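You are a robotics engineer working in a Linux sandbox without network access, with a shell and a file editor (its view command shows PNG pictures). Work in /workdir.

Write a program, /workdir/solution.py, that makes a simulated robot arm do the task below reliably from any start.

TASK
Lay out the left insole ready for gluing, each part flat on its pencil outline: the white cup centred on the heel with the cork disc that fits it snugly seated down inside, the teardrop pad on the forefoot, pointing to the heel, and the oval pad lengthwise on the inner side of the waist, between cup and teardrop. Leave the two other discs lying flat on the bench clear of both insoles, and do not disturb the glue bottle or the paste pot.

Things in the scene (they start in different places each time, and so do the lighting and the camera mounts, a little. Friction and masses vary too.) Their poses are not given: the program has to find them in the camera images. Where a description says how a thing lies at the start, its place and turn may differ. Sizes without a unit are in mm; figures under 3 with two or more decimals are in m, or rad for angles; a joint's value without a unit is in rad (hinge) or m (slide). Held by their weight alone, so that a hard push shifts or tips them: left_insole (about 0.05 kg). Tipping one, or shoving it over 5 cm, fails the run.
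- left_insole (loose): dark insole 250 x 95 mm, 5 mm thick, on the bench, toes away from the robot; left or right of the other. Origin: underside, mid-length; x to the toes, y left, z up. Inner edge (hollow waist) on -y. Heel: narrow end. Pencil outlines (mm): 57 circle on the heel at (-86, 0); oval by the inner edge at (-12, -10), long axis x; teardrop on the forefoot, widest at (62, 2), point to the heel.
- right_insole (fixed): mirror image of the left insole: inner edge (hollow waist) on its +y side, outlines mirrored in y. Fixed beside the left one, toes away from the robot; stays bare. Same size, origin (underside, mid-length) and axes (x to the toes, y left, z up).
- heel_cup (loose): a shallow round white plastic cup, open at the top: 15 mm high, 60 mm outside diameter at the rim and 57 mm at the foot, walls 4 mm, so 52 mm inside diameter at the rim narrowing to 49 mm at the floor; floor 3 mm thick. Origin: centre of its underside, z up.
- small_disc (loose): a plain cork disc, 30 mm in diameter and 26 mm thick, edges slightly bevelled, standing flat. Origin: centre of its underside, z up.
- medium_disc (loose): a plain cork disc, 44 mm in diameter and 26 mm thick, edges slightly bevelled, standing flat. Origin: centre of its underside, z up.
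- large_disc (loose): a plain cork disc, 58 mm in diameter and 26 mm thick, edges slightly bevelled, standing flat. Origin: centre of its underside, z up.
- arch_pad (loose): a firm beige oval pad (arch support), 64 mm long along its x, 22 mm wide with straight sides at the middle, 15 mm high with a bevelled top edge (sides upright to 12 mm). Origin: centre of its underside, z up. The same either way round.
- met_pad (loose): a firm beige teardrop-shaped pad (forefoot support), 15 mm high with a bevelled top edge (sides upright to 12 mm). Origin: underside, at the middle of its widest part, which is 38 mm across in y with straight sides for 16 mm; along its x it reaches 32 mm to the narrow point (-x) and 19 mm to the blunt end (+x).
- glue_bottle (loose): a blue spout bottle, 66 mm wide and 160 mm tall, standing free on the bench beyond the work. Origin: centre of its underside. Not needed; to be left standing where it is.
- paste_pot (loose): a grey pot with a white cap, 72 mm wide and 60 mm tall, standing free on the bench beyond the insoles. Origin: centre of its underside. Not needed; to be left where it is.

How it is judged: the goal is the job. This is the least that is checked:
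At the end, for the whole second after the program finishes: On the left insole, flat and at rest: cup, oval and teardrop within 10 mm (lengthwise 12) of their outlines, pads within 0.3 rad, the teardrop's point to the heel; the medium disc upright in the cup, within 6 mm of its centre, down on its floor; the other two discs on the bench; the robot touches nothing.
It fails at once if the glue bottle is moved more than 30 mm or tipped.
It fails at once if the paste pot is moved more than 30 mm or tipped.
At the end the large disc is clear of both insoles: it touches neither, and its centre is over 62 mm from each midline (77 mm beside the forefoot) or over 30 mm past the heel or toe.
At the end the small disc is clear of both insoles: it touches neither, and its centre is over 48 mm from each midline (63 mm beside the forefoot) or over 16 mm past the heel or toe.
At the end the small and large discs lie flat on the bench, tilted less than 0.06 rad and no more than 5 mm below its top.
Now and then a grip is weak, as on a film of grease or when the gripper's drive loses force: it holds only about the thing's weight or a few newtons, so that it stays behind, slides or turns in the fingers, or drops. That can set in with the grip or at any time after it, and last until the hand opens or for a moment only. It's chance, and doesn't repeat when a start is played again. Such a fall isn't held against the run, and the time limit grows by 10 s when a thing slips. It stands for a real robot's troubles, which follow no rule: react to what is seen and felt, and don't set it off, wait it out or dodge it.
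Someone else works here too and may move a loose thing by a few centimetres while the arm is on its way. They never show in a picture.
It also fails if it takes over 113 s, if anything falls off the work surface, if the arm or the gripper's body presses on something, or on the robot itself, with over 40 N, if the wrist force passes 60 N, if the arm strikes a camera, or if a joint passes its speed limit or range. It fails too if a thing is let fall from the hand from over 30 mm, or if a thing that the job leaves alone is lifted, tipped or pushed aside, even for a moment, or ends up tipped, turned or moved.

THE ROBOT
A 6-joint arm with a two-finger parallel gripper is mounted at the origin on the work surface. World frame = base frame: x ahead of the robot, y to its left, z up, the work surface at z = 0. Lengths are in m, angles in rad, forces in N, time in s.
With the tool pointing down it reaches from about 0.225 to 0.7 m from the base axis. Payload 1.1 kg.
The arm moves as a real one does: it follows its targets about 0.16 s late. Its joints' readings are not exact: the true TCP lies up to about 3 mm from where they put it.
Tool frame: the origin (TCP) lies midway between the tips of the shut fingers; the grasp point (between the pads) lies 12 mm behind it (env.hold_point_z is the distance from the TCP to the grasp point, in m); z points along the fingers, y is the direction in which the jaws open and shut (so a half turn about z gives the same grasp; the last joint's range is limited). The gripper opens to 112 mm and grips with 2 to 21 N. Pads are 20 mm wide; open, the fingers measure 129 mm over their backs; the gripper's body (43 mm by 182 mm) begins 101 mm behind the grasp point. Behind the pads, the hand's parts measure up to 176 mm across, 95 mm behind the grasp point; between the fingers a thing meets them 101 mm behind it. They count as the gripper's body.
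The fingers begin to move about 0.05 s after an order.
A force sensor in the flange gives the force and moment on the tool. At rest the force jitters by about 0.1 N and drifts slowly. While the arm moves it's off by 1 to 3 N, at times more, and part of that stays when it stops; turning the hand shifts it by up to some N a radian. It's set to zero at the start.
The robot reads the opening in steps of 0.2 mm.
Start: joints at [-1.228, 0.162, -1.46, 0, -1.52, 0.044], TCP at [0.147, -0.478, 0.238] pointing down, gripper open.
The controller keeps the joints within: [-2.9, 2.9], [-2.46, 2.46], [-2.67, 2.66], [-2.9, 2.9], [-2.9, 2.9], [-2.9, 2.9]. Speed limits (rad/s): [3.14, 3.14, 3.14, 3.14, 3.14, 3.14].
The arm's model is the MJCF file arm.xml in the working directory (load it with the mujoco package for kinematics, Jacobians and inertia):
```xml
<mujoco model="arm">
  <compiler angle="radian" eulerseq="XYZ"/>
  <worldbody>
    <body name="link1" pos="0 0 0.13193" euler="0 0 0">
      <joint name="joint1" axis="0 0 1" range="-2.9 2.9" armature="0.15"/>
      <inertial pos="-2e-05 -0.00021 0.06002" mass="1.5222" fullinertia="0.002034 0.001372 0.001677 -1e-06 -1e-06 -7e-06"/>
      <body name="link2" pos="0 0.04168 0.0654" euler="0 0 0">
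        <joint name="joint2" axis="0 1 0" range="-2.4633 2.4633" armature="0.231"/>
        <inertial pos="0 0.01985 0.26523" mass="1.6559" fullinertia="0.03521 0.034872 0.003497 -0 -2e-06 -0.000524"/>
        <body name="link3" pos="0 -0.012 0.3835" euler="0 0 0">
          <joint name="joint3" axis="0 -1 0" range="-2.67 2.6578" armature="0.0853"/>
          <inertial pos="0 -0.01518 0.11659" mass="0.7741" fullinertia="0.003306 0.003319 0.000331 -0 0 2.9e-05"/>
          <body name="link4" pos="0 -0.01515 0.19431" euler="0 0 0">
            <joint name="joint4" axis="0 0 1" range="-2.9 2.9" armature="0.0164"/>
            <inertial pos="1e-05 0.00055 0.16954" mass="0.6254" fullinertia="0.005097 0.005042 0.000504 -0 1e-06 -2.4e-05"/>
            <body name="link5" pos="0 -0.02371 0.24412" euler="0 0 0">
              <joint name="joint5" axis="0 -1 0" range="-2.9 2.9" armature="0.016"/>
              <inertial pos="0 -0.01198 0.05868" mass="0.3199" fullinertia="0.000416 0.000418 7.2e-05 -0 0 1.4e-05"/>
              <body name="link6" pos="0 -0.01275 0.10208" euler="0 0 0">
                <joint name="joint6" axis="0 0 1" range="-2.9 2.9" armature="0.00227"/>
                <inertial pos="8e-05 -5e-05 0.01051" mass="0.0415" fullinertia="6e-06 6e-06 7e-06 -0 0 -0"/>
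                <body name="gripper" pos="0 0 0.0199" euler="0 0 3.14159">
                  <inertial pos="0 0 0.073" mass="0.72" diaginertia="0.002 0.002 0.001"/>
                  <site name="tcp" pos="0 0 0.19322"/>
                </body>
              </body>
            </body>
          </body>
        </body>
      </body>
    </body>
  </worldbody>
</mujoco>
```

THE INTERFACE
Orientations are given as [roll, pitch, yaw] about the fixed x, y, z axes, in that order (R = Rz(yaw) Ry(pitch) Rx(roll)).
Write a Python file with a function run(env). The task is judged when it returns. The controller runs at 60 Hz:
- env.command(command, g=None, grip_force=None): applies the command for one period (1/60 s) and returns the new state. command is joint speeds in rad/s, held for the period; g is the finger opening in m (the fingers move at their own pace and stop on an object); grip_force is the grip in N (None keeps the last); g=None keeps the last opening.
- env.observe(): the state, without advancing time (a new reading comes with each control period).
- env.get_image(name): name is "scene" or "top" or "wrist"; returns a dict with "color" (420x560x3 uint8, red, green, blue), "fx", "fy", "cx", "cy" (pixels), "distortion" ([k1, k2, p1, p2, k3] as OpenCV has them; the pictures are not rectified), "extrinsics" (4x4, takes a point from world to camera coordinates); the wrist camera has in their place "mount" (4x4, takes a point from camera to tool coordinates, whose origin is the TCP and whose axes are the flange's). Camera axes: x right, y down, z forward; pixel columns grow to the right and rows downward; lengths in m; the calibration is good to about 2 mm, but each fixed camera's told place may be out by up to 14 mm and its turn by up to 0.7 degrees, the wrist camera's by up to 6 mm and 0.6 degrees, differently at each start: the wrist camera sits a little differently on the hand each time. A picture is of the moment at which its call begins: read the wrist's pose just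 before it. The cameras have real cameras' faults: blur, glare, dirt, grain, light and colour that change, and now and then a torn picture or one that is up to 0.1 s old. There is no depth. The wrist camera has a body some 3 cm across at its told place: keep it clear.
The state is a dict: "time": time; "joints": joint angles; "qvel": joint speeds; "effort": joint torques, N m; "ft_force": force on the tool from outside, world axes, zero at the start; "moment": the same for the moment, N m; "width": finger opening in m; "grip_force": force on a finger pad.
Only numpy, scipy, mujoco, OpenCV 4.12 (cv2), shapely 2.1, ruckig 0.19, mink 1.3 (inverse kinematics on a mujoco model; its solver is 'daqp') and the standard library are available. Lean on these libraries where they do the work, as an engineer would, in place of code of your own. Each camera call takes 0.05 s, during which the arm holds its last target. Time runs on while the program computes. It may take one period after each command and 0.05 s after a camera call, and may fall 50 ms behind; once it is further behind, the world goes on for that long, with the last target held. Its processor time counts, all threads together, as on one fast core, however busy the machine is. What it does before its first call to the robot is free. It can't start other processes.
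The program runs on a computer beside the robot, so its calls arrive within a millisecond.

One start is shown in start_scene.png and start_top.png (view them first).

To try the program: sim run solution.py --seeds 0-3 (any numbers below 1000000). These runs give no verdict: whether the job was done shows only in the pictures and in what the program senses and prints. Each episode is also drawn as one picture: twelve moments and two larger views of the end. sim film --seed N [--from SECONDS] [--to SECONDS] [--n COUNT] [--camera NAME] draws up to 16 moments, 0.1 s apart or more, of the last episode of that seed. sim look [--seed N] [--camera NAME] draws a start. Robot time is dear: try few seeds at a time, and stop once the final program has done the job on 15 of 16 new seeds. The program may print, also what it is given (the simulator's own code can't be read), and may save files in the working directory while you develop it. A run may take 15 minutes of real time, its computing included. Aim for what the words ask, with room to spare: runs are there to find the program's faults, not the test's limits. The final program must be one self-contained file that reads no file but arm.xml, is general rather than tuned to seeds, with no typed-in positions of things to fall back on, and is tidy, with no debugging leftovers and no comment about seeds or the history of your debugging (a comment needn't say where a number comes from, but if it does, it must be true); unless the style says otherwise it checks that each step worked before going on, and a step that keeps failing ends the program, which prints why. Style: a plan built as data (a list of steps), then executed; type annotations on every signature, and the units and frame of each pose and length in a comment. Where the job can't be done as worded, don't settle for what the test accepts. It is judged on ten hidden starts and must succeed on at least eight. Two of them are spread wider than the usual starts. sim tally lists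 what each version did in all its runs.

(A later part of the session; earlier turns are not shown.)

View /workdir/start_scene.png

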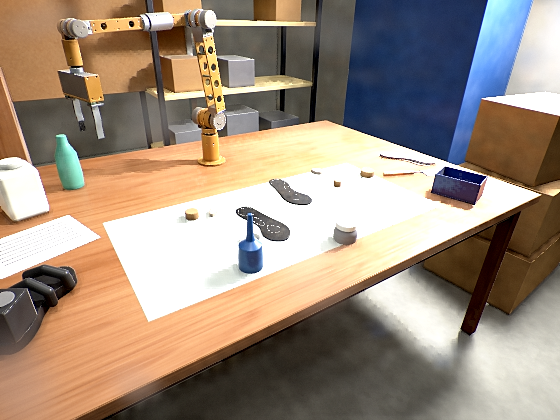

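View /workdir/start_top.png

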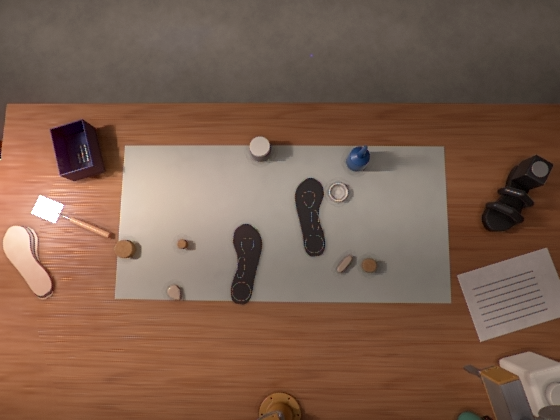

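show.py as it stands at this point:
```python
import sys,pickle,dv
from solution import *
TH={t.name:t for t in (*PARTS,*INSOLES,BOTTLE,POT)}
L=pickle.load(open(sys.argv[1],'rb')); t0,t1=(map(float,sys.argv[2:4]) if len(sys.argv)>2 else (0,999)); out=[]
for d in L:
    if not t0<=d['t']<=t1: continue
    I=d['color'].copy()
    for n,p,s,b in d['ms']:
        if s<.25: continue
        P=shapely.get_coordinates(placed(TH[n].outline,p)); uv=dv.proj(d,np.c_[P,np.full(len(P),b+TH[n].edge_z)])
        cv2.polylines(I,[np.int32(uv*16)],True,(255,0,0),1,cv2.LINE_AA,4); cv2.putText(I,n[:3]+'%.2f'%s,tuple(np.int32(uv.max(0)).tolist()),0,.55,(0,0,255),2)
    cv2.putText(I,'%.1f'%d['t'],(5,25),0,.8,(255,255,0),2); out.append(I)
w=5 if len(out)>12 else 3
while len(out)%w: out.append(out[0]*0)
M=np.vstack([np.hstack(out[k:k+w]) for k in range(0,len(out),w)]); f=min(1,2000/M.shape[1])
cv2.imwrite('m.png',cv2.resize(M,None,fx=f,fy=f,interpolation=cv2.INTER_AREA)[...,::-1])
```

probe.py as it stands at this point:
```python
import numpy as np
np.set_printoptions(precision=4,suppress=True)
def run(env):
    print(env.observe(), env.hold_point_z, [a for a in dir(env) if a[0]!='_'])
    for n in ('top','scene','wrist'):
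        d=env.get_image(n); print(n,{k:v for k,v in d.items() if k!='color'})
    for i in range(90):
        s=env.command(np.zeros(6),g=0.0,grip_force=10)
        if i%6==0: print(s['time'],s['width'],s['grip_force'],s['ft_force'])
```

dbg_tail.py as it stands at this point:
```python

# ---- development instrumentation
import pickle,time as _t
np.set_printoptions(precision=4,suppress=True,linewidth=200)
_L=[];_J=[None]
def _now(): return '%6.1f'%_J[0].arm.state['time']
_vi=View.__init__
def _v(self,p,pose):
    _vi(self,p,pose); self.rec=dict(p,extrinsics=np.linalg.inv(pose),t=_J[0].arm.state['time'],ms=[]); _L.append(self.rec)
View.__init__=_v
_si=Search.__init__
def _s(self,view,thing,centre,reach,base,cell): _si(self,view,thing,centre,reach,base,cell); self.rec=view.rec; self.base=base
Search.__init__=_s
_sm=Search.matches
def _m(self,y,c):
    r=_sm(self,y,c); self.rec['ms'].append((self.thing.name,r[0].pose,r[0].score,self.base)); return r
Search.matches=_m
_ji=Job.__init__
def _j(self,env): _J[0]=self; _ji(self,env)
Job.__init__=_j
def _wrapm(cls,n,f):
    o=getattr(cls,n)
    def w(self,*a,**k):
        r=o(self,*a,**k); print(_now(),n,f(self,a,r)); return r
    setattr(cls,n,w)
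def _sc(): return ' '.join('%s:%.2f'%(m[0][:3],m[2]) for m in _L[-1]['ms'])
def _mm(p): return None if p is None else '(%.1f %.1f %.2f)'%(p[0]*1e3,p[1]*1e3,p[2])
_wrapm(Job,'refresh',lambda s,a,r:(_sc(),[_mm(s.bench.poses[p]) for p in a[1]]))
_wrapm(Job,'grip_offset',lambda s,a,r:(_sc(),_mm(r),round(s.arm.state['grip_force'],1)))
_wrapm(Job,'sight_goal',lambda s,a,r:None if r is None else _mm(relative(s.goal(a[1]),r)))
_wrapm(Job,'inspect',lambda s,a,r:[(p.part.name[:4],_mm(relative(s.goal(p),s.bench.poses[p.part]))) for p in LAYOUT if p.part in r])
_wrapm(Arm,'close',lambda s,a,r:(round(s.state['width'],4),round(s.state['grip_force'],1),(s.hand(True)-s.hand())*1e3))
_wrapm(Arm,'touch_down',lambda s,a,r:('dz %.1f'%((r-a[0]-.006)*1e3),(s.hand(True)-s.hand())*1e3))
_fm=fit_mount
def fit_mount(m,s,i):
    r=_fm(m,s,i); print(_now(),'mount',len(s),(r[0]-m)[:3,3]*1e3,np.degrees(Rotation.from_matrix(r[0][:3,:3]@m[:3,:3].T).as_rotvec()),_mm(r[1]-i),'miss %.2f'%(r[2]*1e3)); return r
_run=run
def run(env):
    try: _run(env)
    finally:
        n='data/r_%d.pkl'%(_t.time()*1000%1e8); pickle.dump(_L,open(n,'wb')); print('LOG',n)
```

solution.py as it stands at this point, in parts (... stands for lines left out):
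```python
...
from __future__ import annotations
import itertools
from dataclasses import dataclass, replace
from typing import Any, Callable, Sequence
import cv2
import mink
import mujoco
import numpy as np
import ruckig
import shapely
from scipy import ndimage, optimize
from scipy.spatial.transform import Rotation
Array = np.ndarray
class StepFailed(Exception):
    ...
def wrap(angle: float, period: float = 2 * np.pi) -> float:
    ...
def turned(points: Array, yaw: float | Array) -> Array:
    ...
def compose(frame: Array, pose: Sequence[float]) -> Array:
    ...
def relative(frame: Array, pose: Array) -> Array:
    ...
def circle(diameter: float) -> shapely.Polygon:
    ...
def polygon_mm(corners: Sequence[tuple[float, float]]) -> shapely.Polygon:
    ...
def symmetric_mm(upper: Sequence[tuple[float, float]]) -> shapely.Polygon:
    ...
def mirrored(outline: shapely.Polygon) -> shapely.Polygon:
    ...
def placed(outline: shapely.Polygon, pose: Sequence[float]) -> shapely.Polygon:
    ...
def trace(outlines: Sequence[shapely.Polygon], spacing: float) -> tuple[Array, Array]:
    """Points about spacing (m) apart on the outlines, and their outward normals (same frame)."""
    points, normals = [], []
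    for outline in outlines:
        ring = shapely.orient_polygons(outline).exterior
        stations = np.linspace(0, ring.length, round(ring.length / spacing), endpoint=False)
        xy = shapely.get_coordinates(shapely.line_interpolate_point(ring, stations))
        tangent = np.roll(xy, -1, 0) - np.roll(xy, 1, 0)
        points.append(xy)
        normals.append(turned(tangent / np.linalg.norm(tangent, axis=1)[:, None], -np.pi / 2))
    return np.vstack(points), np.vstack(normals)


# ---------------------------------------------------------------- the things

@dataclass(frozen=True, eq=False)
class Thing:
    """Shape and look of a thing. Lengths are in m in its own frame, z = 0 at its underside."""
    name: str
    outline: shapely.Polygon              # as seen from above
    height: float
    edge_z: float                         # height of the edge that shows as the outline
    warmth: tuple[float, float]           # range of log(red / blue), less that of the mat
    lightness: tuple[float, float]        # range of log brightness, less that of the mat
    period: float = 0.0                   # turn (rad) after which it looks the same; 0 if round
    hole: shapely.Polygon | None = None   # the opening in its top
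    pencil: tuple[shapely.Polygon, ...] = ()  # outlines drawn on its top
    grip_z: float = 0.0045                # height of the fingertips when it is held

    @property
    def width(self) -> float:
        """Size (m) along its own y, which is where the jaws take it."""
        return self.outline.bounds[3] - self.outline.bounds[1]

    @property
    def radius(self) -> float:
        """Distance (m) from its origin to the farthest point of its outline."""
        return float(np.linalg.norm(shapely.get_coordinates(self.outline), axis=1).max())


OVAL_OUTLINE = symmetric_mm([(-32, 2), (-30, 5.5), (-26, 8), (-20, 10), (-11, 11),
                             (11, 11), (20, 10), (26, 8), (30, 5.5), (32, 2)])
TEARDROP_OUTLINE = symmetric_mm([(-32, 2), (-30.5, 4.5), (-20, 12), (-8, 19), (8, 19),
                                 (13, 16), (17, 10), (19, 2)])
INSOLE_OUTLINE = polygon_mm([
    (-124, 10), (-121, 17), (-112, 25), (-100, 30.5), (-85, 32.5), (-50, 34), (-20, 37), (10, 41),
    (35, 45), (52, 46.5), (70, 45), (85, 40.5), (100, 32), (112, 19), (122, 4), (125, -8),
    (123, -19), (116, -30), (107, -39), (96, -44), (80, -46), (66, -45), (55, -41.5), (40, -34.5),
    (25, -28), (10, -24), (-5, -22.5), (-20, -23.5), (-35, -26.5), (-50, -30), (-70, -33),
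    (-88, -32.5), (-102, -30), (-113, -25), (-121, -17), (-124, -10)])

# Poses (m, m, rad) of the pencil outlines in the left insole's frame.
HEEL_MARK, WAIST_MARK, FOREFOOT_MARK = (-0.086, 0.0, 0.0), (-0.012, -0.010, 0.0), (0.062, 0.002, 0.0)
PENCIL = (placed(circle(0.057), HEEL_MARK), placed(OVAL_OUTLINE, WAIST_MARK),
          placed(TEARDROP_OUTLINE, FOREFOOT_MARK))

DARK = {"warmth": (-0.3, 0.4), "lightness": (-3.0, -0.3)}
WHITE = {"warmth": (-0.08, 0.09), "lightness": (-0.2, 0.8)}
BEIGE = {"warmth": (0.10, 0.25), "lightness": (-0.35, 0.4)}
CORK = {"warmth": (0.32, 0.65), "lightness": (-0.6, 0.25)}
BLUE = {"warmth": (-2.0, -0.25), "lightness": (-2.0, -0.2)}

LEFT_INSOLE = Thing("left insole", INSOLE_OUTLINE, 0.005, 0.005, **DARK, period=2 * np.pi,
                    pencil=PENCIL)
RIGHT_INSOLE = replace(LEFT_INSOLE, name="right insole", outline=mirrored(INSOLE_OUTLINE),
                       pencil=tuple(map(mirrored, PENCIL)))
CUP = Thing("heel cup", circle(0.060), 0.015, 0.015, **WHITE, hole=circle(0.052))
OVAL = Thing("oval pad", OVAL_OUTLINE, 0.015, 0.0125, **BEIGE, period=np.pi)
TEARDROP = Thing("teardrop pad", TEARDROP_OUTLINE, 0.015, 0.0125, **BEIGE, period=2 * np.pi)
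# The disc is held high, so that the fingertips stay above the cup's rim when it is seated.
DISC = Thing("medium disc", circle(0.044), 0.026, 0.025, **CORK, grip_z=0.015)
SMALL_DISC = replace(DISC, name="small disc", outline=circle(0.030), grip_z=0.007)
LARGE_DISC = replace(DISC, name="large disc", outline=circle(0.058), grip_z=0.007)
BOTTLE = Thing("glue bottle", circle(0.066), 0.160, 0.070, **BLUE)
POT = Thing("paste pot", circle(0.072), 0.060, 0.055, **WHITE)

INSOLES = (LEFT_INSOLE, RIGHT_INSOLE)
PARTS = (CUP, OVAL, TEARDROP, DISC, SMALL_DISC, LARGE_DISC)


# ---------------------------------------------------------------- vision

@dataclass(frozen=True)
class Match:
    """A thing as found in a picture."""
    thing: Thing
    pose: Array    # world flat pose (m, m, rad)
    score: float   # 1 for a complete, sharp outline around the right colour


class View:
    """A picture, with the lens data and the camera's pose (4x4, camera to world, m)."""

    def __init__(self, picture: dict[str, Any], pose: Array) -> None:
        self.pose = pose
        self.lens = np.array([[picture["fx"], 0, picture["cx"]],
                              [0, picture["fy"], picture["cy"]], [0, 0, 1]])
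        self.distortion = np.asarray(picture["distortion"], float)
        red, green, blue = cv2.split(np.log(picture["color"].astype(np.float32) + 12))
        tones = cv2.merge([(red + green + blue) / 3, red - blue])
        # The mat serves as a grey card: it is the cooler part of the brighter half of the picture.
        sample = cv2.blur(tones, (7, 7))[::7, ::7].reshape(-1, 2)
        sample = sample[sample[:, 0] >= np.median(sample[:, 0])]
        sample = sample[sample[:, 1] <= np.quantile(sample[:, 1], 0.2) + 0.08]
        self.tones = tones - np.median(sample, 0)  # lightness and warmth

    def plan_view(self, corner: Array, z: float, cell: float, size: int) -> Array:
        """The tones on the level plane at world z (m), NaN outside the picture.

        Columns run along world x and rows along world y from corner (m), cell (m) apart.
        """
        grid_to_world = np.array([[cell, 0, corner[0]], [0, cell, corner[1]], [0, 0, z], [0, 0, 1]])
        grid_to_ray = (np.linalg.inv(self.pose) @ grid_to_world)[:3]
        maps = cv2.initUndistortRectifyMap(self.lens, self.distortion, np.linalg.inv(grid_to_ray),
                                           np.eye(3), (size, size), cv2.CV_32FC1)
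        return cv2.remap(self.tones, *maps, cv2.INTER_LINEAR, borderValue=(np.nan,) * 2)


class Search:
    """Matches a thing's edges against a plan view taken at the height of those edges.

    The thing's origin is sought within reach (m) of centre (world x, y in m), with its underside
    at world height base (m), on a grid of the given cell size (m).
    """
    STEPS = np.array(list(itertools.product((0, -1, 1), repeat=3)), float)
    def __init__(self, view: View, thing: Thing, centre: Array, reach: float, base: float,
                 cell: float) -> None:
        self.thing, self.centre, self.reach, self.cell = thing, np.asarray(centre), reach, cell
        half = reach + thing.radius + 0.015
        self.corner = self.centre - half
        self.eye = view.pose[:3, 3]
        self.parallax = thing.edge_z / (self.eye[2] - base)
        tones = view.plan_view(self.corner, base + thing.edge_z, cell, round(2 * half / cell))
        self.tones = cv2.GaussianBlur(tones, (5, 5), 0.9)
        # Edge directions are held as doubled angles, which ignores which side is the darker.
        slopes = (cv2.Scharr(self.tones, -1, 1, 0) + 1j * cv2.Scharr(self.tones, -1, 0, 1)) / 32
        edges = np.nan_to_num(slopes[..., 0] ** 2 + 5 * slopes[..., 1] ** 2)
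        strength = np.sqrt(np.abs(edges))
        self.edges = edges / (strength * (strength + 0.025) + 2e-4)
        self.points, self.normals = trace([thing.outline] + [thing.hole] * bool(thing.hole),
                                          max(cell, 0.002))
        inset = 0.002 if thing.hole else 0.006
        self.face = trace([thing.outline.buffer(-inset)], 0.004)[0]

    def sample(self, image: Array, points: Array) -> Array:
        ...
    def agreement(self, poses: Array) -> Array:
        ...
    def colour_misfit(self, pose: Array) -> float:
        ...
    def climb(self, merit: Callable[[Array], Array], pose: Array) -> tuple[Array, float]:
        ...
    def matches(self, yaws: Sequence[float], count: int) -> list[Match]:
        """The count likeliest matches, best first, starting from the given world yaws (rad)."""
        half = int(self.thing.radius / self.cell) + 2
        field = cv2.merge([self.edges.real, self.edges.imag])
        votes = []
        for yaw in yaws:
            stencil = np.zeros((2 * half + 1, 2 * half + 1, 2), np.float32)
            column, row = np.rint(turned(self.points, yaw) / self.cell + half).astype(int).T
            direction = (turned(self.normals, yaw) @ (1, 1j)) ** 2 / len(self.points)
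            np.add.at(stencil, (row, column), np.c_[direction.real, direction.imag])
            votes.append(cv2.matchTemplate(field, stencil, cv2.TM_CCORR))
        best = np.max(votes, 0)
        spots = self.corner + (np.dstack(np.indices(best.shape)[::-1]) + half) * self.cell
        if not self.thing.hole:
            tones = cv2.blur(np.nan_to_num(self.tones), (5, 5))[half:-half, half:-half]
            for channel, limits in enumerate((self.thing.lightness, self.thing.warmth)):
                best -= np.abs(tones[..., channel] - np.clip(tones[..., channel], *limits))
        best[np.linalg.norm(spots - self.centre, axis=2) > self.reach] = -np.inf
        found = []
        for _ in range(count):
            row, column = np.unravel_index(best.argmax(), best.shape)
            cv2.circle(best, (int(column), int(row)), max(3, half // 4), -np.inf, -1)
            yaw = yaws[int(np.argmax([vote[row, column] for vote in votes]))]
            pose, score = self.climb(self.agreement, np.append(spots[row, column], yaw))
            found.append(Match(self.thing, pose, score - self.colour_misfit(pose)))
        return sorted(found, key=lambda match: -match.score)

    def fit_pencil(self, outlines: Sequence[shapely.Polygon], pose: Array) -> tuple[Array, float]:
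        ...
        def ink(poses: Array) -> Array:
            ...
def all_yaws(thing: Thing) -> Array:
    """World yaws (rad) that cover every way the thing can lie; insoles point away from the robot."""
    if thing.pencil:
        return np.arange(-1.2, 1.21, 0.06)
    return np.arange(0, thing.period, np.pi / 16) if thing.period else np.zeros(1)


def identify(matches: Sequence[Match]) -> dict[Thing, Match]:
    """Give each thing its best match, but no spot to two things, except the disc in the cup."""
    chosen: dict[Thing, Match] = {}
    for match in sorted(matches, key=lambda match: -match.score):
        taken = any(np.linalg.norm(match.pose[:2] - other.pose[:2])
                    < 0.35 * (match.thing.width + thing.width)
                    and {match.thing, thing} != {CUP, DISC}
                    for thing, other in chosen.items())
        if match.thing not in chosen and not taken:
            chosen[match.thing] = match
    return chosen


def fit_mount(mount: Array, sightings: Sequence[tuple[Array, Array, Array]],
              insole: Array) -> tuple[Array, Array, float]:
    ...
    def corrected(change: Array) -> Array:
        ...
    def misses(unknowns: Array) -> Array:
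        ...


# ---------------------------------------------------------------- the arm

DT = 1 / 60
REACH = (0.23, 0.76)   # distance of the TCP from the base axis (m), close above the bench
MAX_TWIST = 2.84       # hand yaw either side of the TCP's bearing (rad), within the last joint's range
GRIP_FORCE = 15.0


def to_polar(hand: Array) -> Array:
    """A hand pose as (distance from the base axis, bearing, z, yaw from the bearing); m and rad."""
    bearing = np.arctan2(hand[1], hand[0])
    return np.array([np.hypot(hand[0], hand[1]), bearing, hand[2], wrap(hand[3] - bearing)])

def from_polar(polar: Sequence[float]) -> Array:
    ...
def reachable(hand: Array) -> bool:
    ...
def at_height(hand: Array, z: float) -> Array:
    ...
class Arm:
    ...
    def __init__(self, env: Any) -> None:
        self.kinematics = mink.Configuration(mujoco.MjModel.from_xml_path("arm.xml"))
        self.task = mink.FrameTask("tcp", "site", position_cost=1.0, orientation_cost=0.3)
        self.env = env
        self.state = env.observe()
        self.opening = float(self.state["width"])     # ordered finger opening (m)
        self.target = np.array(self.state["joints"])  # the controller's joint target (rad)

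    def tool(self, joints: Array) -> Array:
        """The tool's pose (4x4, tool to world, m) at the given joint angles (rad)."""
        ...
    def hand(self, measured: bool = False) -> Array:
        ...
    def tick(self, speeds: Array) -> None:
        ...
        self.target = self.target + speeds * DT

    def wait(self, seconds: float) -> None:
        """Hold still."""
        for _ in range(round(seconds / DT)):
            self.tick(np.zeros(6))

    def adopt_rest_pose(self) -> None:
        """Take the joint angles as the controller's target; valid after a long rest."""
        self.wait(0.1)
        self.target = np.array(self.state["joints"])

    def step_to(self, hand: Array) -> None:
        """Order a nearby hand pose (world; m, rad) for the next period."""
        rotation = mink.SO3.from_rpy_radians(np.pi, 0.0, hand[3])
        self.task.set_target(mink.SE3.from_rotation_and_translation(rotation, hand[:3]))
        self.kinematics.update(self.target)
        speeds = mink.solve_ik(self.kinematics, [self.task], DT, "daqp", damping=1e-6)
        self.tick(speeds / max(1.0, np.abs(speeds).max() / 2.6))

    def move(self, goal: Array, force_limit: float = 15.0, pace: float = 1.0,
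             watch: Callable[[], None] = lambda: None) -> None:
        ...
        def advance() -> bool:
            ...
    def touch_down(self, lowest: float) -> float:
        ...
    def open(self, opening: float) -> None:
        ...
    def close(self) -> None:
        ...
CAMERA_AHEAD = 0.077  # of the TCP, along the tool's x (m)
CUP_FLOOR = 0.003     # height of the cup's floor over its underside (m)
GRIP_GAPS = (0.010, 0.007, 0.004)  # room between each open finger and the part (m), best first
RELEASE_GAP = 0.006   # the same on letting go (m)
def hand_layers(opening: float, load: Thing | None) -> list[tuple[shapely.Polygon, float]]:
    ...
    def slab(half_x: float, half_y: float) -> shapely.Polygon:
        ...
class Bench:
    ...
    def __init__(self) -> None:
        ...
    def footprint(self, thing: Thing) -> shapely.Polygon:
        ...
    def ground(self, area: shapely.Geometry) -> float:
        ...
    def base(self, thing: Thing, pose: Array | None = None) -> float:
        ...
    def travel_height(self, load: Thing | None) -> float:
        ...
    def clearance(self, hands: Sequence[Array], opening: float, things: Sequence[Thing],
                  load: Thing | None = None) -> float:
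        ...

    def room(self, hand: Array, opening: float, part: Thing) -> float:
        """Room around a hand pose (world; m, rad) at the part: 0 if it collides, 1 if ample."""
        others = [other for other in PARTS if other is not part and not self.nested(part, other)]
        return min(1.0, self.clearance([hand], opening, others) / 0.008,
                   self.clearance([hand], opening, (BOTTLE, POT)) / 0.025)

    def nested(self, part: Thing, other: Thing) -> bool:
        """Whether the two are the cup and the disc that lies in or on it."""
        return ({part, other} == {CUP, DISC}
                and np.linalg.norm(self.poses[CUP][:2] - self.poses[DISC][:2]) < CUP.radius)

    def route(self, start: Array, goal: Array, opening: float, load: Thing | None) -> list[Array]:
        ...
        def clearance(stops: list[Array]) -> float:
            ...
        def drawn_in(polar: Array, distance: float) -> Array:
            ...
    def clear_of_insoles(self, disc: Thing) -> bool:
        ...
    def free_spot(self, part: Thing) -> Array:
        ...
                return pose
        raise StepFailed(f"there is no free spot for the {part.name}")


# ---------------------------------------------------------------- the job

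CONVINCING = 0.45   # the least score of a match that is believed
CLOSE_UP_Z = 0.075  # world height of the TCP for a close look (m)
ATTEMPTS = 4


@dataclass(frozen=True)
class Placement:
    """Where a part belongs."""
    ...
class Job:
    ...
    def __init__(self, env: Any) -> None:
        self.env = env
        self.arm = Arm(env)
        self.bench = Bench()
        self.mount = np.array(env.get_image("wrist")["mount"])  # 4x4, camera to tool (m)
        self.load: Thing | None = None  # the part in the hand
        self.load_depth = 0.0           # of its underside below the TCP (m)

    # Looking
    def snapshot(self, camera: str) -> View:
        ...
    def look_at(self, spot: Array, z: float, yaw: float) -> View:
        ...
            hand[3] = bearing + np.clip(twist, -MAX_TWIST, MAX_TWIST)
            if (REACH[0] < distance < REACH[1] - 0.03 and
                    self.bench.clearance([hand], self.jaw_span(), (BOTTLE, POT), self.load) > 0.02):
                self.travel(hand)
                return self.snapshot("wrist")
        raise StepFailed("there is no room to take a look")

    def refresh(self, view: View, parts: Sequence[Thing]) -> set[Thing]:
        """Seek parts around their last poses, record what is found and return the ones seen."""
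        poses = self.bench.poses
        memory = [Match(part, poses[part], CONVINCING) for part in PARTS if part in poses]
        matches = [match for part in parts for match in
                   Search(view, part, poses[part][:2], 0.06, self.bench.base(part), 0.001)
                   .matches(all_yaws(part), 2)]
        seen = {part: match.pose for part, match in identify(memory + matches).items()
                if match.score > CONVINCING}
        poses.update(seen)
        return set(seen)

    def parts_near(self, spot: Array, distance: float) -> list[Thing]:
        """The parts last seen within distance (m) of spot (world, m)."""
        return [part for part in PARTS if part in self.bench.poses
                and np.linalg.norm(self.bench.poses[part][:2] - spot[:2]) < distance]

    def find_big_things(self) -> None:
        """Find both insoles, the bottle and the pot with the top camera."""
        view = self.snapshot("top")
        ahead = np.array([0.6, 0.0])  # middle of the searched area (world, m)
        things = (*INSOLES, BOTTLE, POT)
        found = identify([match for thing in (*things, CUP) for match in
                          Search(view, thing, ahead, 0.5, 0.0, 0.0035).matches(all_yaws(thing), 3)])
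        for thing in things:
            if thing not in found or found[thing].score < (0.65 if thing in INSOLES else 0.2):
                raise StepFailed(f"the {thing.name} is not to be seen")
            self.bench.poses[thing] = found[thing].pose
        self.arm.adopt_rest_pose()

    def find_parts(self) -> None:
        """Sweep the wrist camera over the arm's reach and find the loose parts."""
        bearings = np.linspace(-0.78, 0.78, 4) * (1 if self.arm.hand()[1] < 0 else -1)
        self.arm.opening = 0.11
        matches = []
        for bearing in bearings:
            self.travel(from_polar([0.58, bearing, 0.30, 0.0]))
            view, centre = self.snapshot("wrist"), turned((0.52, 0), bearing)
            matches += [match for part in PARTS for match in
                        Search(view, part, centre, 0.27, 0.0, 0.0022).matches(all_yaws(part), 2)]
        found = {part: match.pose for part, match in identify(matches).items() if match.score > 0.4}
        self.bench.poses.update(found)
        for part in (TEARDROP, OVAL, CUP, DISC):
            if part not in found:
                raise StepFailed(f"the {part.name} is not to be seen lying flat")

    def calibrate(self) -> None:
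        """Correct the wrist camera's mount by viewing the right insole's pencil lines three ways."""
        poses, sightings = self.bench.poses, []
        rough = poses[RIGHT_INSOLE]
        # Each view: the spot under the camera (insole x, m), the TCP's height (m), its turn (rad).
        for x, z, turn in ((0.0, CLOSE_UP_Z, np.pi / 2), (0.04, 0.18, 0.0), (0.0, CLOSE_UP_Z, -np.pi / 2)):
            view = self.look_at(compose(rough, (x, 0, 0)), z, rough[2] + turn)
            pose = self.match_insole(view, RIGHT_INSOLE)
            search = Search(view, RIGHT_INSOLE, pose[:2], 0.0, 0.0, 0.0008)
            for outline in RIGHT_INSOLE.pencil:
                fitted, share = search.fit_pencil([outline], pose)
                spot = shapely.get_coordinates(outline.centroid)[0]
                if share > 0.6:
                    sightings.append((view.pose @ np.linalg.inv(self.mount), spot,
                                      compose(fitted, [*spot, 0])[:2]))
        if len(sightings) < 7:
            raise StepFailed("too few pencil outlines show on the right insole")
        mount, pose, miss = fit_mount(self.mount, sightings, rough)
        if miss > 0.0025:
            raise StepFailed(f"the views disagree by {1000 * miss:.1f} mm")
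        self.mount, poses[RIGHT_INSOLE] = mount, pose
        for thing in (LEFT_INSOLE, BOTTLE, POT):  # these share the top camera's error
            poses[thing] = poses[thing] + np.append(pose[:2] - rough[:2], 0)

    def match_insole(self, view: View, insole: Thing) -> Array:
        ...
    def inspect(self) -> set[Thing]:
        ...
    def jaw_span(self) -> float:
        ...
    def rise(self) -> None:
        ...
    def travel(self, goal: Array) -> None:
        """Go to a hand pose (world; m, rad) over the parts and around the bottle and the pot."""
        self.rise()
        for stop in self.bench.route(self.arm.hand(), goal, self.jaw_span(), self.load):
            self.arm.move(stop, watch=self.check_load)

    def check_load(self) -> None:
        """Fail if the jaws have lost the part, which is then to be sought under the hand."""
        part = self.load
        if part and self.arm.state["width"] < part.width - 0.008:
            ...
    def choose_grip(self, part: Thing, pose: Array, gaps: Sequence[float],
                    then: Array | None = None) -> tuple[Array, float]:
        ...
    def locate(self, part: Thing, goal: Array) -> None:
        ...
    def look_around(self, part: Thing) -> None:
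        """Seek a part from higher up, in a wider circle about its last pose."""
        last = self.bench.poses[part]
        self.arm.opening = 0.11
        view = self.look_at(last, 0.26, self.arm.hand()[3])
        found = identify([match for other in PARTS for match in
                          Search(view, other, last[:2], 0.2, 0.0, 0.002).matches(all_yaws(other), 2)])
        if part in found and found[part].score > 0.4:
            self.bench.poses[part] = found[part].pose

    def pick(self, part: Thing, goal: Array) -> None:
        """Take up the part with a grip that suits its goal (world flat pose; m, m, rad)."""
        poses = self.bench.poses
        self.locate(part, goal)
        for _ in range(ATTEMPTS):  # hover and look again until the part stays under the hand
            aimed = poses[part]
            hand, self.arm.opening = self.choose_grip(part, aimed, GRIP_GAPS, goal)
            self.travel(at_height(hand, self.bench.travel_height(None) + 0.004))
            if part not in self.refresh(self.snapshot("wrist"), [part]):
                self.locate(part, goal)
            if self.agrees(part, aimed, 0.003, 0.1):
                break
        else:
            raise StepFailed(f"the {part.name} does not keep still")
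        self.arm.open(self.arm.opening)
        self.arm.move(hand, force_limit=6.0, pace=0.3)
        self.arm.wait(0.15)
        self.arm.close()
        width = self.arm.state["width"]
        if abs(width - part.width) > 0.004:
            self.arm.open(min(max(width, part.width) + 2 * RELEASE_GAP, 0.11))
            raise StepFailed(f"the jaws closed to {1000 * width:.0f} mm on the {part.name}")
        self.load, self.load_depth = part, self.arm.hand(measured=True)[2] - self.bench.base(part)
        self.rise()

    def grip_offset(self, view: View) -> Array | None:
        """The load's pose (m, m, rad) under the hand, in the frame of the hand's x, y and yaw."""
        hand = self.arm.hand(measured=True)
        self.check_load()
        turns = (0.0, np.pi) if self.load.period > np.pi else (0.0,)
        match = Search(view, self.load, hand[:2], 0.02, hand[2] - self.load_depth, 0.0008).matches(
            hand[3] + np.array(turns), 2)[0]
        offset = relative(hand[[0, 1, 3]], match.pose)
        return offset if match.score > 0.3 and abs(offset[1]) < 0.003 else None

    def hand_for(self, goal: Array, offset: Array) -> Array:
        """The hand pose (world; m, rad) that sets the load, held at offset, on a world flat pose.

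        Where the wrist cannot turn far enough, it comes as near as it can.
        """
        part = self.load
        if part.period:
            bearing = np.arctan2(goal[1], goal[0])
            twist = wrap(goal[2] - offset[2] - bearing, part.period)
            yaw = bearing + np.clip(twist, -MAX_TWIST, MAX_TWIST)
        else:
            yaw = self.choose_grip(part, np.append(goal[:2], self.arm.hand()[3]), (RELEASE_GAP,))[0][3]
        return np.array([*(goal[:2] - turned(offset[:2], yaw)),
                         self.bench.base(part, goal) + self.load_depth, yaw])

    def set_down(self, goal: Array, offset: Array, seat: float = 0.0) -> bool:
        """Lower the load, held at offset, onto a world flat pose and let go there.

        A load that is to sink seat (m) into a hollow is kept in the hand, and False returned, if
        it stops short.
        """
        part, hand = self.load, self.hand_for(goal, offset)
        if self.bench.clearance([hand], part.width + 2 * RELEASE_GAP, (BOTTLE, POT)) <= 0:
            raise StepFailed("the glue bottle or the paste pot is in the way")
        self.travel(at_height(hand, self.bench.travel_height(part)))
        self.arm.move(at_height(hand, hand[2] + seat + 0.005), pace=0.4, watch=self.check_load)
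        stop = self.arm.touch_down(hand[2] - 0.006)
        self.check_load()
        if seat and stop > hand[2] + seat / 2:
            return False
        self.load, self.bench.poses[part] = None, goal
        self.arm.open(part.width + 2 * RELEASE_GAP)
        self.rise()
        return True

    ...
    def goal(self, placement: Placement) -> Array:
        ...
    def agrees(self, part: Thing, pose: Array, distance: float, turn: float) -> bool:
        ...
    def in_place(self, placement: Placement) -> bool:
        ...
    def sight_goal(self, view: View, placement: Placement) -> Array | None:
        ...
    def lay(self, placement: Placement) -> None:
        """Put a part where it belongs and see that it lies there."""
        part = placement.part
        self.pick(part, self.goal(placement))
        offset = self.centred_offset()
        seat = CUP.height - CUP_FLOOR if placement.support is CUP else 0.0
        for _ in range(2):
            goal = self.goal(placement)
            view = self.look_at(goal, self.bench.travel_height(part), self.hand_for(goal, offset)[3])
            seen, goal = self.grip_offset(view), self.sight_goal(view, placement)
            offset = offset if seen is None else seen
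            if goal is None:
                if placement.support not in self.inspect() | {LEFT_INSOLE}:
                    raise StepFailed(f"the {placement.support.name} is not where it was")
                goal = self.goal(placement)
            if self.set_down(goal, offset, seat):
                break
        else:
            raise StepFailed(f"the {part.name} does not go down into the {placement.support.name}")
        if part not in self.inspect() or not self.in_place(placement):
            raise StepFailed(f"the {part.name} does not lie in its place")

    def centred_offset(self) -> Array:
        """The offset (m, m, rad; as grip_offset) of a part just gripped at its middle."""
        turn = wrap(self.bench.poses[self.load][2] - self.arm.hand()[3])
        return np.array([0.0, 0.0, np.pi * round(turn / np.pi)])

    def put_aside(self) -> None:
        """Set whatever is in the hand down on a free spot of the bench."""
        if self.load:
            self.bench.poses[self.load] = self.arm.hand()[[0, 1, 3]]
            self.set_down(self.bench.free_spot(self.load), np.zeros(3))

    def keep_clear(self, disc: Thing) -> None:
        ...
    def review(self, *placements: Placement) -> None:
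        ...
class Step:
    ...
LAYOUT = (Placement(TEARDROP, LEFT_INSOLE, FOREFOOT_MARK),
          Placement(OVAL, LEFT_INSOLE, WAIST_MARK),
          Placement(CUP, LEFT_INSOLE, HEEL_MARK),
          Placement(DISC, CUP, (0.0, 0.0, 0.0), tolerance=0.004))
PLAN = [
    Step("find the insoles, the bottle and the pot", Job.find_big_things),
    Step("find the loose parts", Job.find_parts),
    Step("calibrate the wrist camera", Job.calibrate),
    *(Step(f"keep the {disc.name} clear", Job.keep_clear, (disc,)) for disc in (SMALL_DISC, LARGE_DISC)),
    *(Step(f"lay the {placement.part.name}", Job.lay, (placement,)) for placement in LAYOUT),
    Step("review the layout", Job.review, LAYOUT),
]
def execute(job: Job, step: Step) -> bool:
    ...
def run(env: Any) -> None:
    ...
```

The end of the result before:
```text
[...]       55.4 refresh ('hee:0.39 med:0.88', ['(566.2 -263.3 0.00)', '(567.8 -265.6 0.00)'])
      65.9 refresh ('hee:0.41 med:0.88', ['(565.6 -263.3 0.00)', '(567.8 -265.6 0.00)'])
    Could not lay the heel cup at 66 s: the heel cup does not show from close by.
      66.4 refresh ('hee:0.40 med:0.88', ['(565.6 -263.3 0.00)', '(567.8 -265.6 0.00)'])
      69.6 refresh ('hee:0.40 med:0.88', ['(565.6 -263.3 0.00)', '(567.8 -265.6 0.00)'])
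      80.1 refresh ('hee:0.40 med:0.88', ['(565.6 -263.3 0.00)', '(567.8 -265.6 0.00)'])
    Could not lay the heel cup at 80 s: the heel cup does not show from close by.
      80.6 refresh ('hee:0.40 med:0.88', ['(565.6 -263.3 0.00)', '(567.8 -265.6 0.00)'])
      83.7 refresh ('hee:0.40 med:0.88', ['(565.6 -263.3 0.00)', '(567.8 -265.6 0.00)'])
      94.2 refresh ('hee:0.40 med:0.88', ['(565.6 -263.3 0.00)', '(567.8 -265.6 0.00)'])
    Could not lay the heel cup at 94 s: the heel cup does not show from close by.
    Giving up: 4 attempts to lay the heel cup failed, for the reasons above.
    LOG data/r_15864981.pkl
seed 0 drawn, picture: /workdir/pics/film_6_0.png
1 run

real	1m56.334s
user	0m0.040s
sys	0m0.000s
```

```bash
cd /workdir; python show.py data/r_15864981.pkl 0 42
```

View /workdir/m.png

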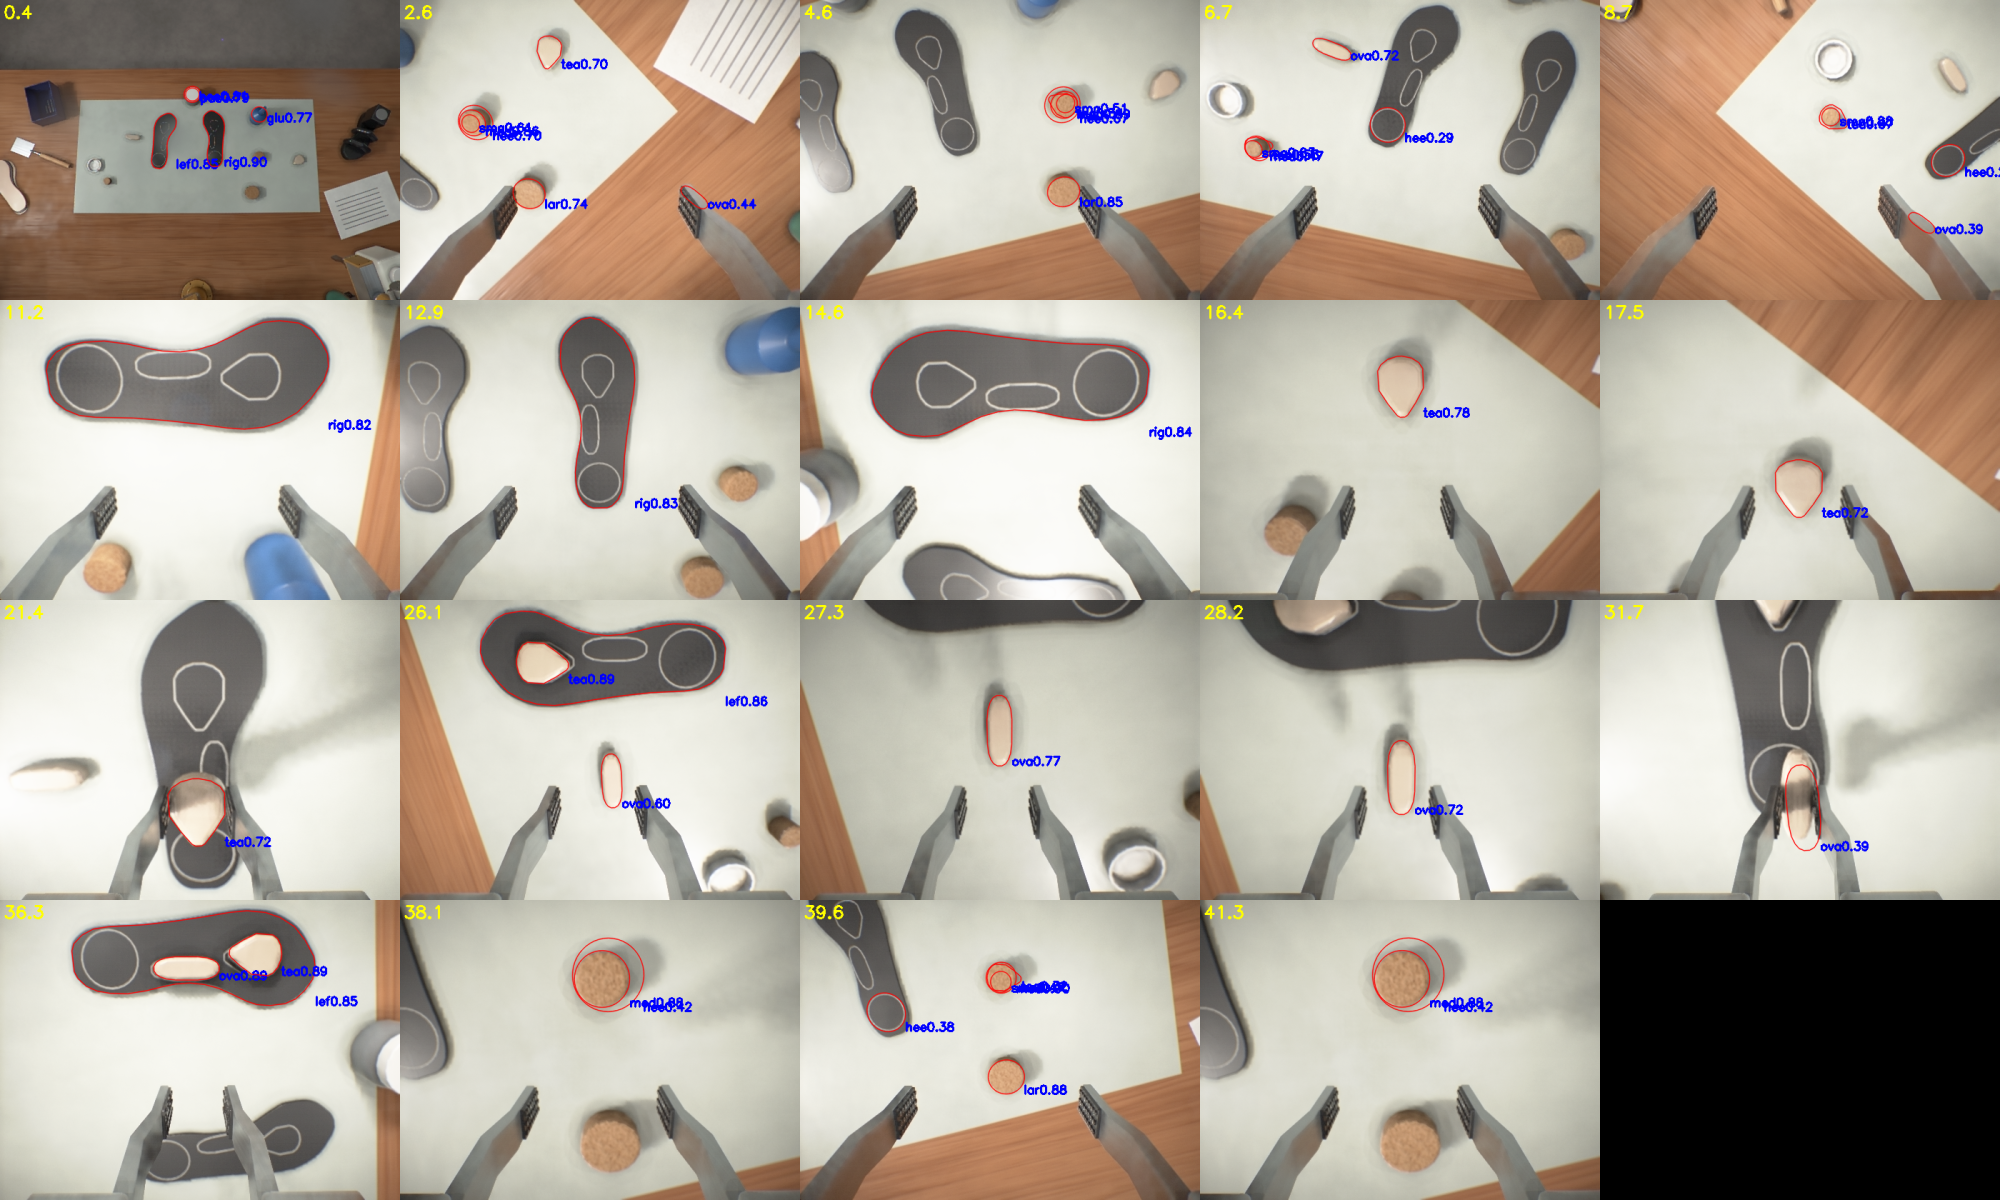

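```bash
cd /workdir; cat solution.py > probe.py; cat >> probe.py <<'E'
np.set_printoptions(precision=2,suppress=True,linewidth=200)
def run(env):
    a=Arm(env)
    def p(): print('%.2f'%a.state['time'],(a.state['joints']-a.target)*1e3,(a.hand(True)-a.hand())*1e3)
    print(a.target*1e3)
    for i in range(5): a.wait(.3);p()
    a.opening=0.03
    for g in ([.5,-1.1,.3,0],[.45,-.9,.25,0]):
        a.move(from_polar(g))
        for i in range(4): a.wait(.25);p()
        for i in range(3): env.get_image('wrist')
        a.wait(.1);p()
    for g in ([.25,-.3,.02,0],[.45,-.3,.02,0],[.66,-.47,.02,0],[.66,.6,.02,0]):
        h=from_polar(g); a.move(at_height(h,.06)); a.move(at_height(h,.007),pace=.4); print('touch',1e3*a.touch_down(-.006)); a.wait(.3); print(a.state['ft_force']); a.move(at_height(h,.06))
        if g[0]>.6: a.move(from_polar([.5,g[1],.06,0]))
E
sim run probe.py --seeds 0
```

```text
seed 0: ran (24.6 s)
  peaks (forces smoothed over 0.04 s; joint_speed as a share of its limit): {'wrist_N': 6.79, 'joint_speed': 0.41}
  printed:
    [-1228.38   164.71 -1466.47     2.91 -1517.3     43.68]
    0.30 [ 0.04  0.02 -0.07  0.02  0.02  0.06] [ 0.02  0.03 -0.04 -0.02]
    0.60 [ 0.03  0.06 -0.11  0.03  0.07  0.06] [ 0.02  0.02 -0.08 -0.03]
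    0.90 [ 0.02  0.09 -0.08  0.04  0.08  0.09] [ 0.02  0.01 -0.08 -0.07]
    1.20 [ 0.04  0.06 -0.07 -0.01  0.12  0.06] [ 0.02 -0.01 -0.06 -0.02]
    1.50 [ 0.03  0.03 -0.03 -0.01  0.11  0.05] [ 0.02 -0.02 -0.03 -0.02]
    2.43 [ 1.07 -4.85  4.27 -2.69 -4.62 -0.73] [-0.66  0.53  4.39  1.55]
    2.68 [ 1.   -3.35  5.99 -2.79 -4.73 -0.16] [-0.42 -0.02  4.39  0.9 ]
    2.93 [ 0.72 -3.13  6.51 -2.94 -3.62  0.13] [-0.33 -0.55  4.52  0.31]
    3.18 [ 0.35 -3.18  6.54 -2.92 -3.23  0.14] [-0.43 -0.74  4.55 -0.07]
    3.43 [ 0.22 -3.14  6.6  -2.93 -3.07  0.23] [-0.46 -0.84  4.56 -0.29]
    4.42 [-0.53 -1.49  9.17 -2.73 -3.85 -1.32] [ 0.3  -2.01  4.8   0.88]
    4.67 [-0.25 -2.9   7.16 -2.88 -3.13 -0.4 ] [ 0.02 -1.58  4.55  0.24]
    4.92 [ 0.02 -3.22  6.64 -2.91 -3.04 -0.02] [ 0.01 -1.39  4.47  0.13]
    5.17 [ 0.22 -3.22  6.59 -2.9  -3.01  0.19] [ 0.08 -1.32  4.45  0.13]
    5.42 [ 0.32 -3.24  6.56 -2.91 -3.    0.18] [ 0.1  -1.29  4.44  0.23]
    touch 0.21155797930072495
    [-6.8  -2.06 -0.1 ]
    touch 0.46483458451432313
    [-6.66 -1.8  -0.01]
    touch 0.7061534186245388
    [-6.39 -2.09  0.16]
    touch 0.7327895439042942
    [-8.55 -8.5   0.72]
seed 0 drawn, picture: /workdir/pics/film_7_0.png
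1 run
```

```bash
cd /workdir; cat > ed.py <<'E'
s=open('/workdir/solution.py').read()
def rep(a,b):
    global s
    assert s.count(a)==1,(s.count(a),a)
    s=s.replace(a,b)
def cut(a,b,new=''):
    global s
    i=s.index(a);j=s.index(b,i); s=s[:i]+new+s[j:]
def save(): open('/workdir/solution.py','w').write(s)
E
python - <<'E'
from ed import *
cut('    def adopt_rest_pose','    def step_to')
rep("GRIP_FORCE = 15.0\n","GRIP_FORCE = 15.0      # N\nSTART_JOINTS = (-1.228, 0.162, -1.46, 0.0, -1.52, 0.044)  # rad\n")
rep('''        self.opening = float(self.state["width"])     # ordered finger opening (m)
        self.target = np.array(self.state["joints"])  # the controller's joint target (rad)
''','''        self.opening = float(self.state["width"])  # ordered finger opening (m)
        # The controller's joint target (rad). Until it first moves, the arm sags a little below it.
        sagging = np.allclose(self.state["joints"], START_JOINTS, atol=0.012)
        self.target = np.array(START_JOINTS if sagging else self.state["joints"])
''')
rep('''on a grid of the given cell size (m).
''','''on a grid of the given cell size (m). A filled cup shows its own
    colour only on its rim.
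''')
rep("cell: float) -> None:","cell: float, filled: bool = False) -> None:")
rep('''        inset = 0.002 if thing.hole else 0.006
''','''        self.rim_only = filled and thing.hole is not None
        inset = 0.002 if self.rim_only else 0.27 * min(thing.width, 0.06)
''')
rep("        if not self.thing.hole:\n","        if not self.rim_only:\n")
rep('"lightness": (-0.2, 0.8)','"lightness": (-0.35, 0.8)')
rep('''def identify(matches: Sequence[Match]) -> dict[Thing, Match]:
    """Give each thing its best match, but no spot to two things, except the disc in the cup."""''','''def identify(matches: Sequence[Match], filled: bool = False) -> dict[Thing, Match]:
    """Give each thing its best match, but no spot to two things, except a filled cup and its disc."""''')
rep("and {match.thing, thing} != {CUP, DISC}","and not (filled and {match.thing, thing} == {CUP, DISC})")
rep('''        others = [other for other in PARTS if other is not part and not self.nested(part, other)]
''','''        together = {CUP, DISC} if part in (CUP, DISC) and self.cup_filled() else {part}
        others = [other for other in PARTS if other not in together]
''')
cut('    def nested','    def route','''    def cup_filled(self) -> bool:
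        """Whether the medium disc was last seen in or on the cup."""
        return bool({CUP, DISC} <= set(self.poses)
                    and np.linalg.norm(self.poses[CUP][:2] - self.poses[DISC][:2]) < CUP.radius)

''')
cut('    def refresh','    def parts_near','''    def refresh(self, view: View, parts: Sequence[Thing]) -> set[Thing]:
        """Seek parts around their last poses, record what is found and return the ones seen."""
        poses, filled = self.bench.poses, self.bench.cup_filled()
        memory = [Match(part, poses[part], CONVINCING) for part in PARTS if part in poses]
        matches = [match for part in parts for match in
                   Search(view, part, poses[part][:2], 0.06, self.bench.base(part), 0.001, filled)
                   .matches(all_yaws(part), 2)]
        seen = {part: match.pose for part, match in identify(memory + matches, filled).items()
                if match.score > CONVINCING}
        poses.update(seen)
        return set(seen)

''')
cut('    def find_big_things','    def calibrate','''    def scan(self, view: View, centre: Array, reach: float) -> list[Match]:
        """Rough matches of every part within reach (m) of centre (world x, y in m)."""
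        return [match for part in PARTS for match in
                Search(view, part, centre, reach, 0.0, 0.002, self.bench.cup_filled())
                .matches(all_yaws(part), 3)]

    def find_parts(self) -> None:
        """Sweep the wrist camera high over the arm's reach and find the loose parts."""
        hand, height, matches = self.arm.hand(), 0.30, []  # height: world z of the TCP (m)
        if hand[2] < 0.2:
            self.arm.move(at_height(hand, 0.2))
        self.arm.opening = WIDE_OPEN
        for bearing in np.linspace(-0.78, 0.78, 4) * (1 if hand[1] < 0 else -1):
            self.arm.move(from_polar([0.58, bearing, height, 0.0]))
            matches += self.scan(self.snapshot("wrist"), turned((0.53, 0), bearing), 0.28)
        found = {part: match.pose for part, match in identify(matches, self.bench.cup_filled()).items()
                 if match.score > PLAUSIBLE}
        self.bench.poses.update(found)
        for part in (TEARDROP, OVAL, CUP, DISC):
            if part not in found:
                raise StepFailed(f"the {part.name} is not to be seen lying flat")

    def find_big_things(self) -> None:
        """Swing the raised arm aside and find the insoles, the bottle and the pot from the top."""
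        self.arm.move(from_polar([0.45, np.copysign(1.1, self.arm.hand()[1]), 0.30, 0.0]))
        view = self.snapshot("top")
        ahead = np.array([0.6, 0.0])  # middle of the searched area (world, m)
        things = (*INSOLES, BOTTLE, POT)
        parts = [Match(part, self.bench.poses[part], 1.0) for part in PARTS if part in self.bench.poses]
        matches = [match for thing in things for match in
                   Search(view, thing, ahead, 0.5, 0.0, 0.0035).matches(all_yaws(thing), 4)]
        found = identify([match for match in matches if match.thing in INSOLES])
        found |= identify(parts + [match for match in matches if match.thing not in INSOLES])
        for thing in things:
            if thing not in found or found[thing].score < (0.65 if thing in INSOLES else 0.2):
                raise StepFailed(f"the {thing.name} is not to be seen")
            self.bench.poses[thing] = found[thing].pose

''')
cut('        self.arm.opening = 0.11\n        view = self.look_at(last','    def pick','''        self.rise()
        self.arm.opening = WIDE_OPEN
        view = self.look_at(last, 0.24, self.arm.hand()[3])
        found = identify(self.scan(view, last[:2], 0.2), self.bench.cup_filled())
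        if part in found and found[part].score > PLAUSIBLE:
            self.bench.poses[part] = found[part].pose

''')
rep("RELEASE_GAP, 0.11))","RELEASE_GAP, WIDE_OPEN))")
rep("CLOSE_UP_Z = 0.075 ","PLAUSIBLE = 0.35    # the least score of a match that is worth a close look\nWIDE_OPEN = 0.11    # finger opening that frees the wrist camera's view (m)\nCLOSE_UP_Z = 0.075 ")
cut('    def grip_offset','    def hand_for')
cut('    def centred_offset','    def put_aside')
rep('''        self.load_depth = 0.0           # of its underside below the TCP (m)
''','''        self.load_depth = 0.0           # of its underside below the TCP (m)
        self.load_turn = 0.0            # its yaw less the hand's (rad)
''')
rep('''- self.bench.base(part)
        self.rise()''','''- self.bench.base(part)
        self.load_turn = aimed[2] - hand[3]
        self.rise()''')
rep("def hand_for(self, goal: Array, offset: Array)","def hand_for(self, goal: Array)")
rep("sets the load, held at offset, on","sets the load on")
rep("goal[2] - offset[2] - bearing","goal[2] - self.load_turn - bearing")
rep('''np.array([*(goal[:2] - turned(offset[:2], yaw)),
                         self.bench.base''','''np.array([*goal[:2], self.bench.base''')
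rep("goal: Array, offset: Array, seat","goal: Array, seat")
rep("Lower the load, held at offset, onto","Lower the load onto")
rep("self.load, self.hand_for(goal, offset)","self.load, self.hand_for(goal)")
rep("        offset = self.centred_offset()\n","")
rep("self.hand_for(goal, offset)[3]","self.hand_for(goal)[3]")
rep('''            seen, goal = self.grip_offset(view), self.sight_goal(view, placement)
            offset = offset if seen is None else seen
''','''            goal = self.sight_goal(view, placement)
''')
rep("set_down(goal, offset, seat)","set_down(goal, seat)")
rep("free_spot(self.load), np.zeros(3))","free_spot(self.load))")
save()
E
sed -i "/'grip_offset'/d" dbg_tail.py
sed -i "s/^_fm=fit_mount/_wrapm(Job,'scan',lambda s,a,r:_sc())\n_wrapm(Job,'find_big_things',lambda s,a,r:(_sc(),[(t.name[:3],_mm(p)) for t,p in s.bench.poses.items()]))\n&/" dbg_tail.py
cat > t4.py <<'E'
from solution import *
import pickle,sys
cv2.setNumThreads(1)
for f in sys.argv[1:]:
  L=[d for d in pickle.load(open(f,'rb')) if 'mount' in d][:4]
  for gain in (.4,1,1.15,1.3,1.6):
    ms=[]
    for d,b in zip(L,np.linspace(-.78,.78,4)):
        v=View(dict(d,color=np.clip(d['color']*float(gain),0,255).astype('u1')),np.linalg.inv(d['extrinsics']))
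        ms+=[m for p in PARTS for m in Search(v,p,turned((.53,0),b),.28,0,.002).matches(all_yaws(p),3)]
    c=identify(ms); print(gain,int(np.median(d['color'][:200,:,1])*gain),[(p.name[:3],*np.round(c[p].pose[:2],2).tolist(),round(c[p].score,2),round(max([m.score for m in ms if m.thing is p and np.linalg.norm(m.pose[:2]-c[p].pose[:2])>.03]),2)) for p in PARTS if p in c])
E
OMP_NUM_THREADS=1 python t4.py data/r_15864981.pkl
```

```text
0.4 81 [('hee', 0.53, 0.44, 0.61, 0.4), ('ova', 0.65, 0.29, 0.7, 0.42), ('tea', 0.56, -0.44, 0.69, 0.51), ('med', 0.57, -0.26, 0.88, 0.5), ('sma', 0.46, 0.38, 0.86, 0.57), ('lar', 0.41, -0.23, 0.84, 0.57)]
1 203 [('hee', 0.53, 0.44, 0.63, 0.41), ('ova', 0.65, 0.29, 0.71, 0.41), ('tea', 0.56, -0.44, 0.7, 0.45), ('med', 0.57, -0.26, 0.89, 0.53), ('sma', 0.46, 0.38, 0.87, 0.58), ('lar', 0.41, -0.23, 0.85, 0.59)]
1.15 233 [('hee', 0.53, 0.44, 0.58, 0.38), ('ova', 0.65, 0.29, 0.66, 0.52), ('tea', 0.56, -0.44, 0.66, 0.4), ('med', 0.57, -0.26, 0.89, 0.55), ('sma', 0.46, 0.38, 0.86, 0.58), ('lar', 0.41, -0.23, 0.85, 0.62)]
1.3 263 [('hee', 0.53, 0.44, 0.46, 0.4), ('ova', 0.65, 0.27, 0.6, 0.52), ('tea', 0.56, -0.44, 0.53, 0.44), ('med', 0.57, -0.26, 0.89, 0.48), ('sma', 0.46, 0.38, 0.83, 0.53), ('lar', 0.41, -0.23, 0.82, 0.54)]
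1.6 324 [('hee', 0.56, -0.07, 0.57, 0.49), ('ova', 0.64, -0.06, 0.52, 0.48), ('tea', 0.45, 0.38, 0.49, 0.66), ('med', 0.57, -0.26, 0.83, 0.3), ('sma', 0.37, -0.53, 0.53, 0.49), ('lar', 0.41, -0.23, 0.67, 0.38)]
```

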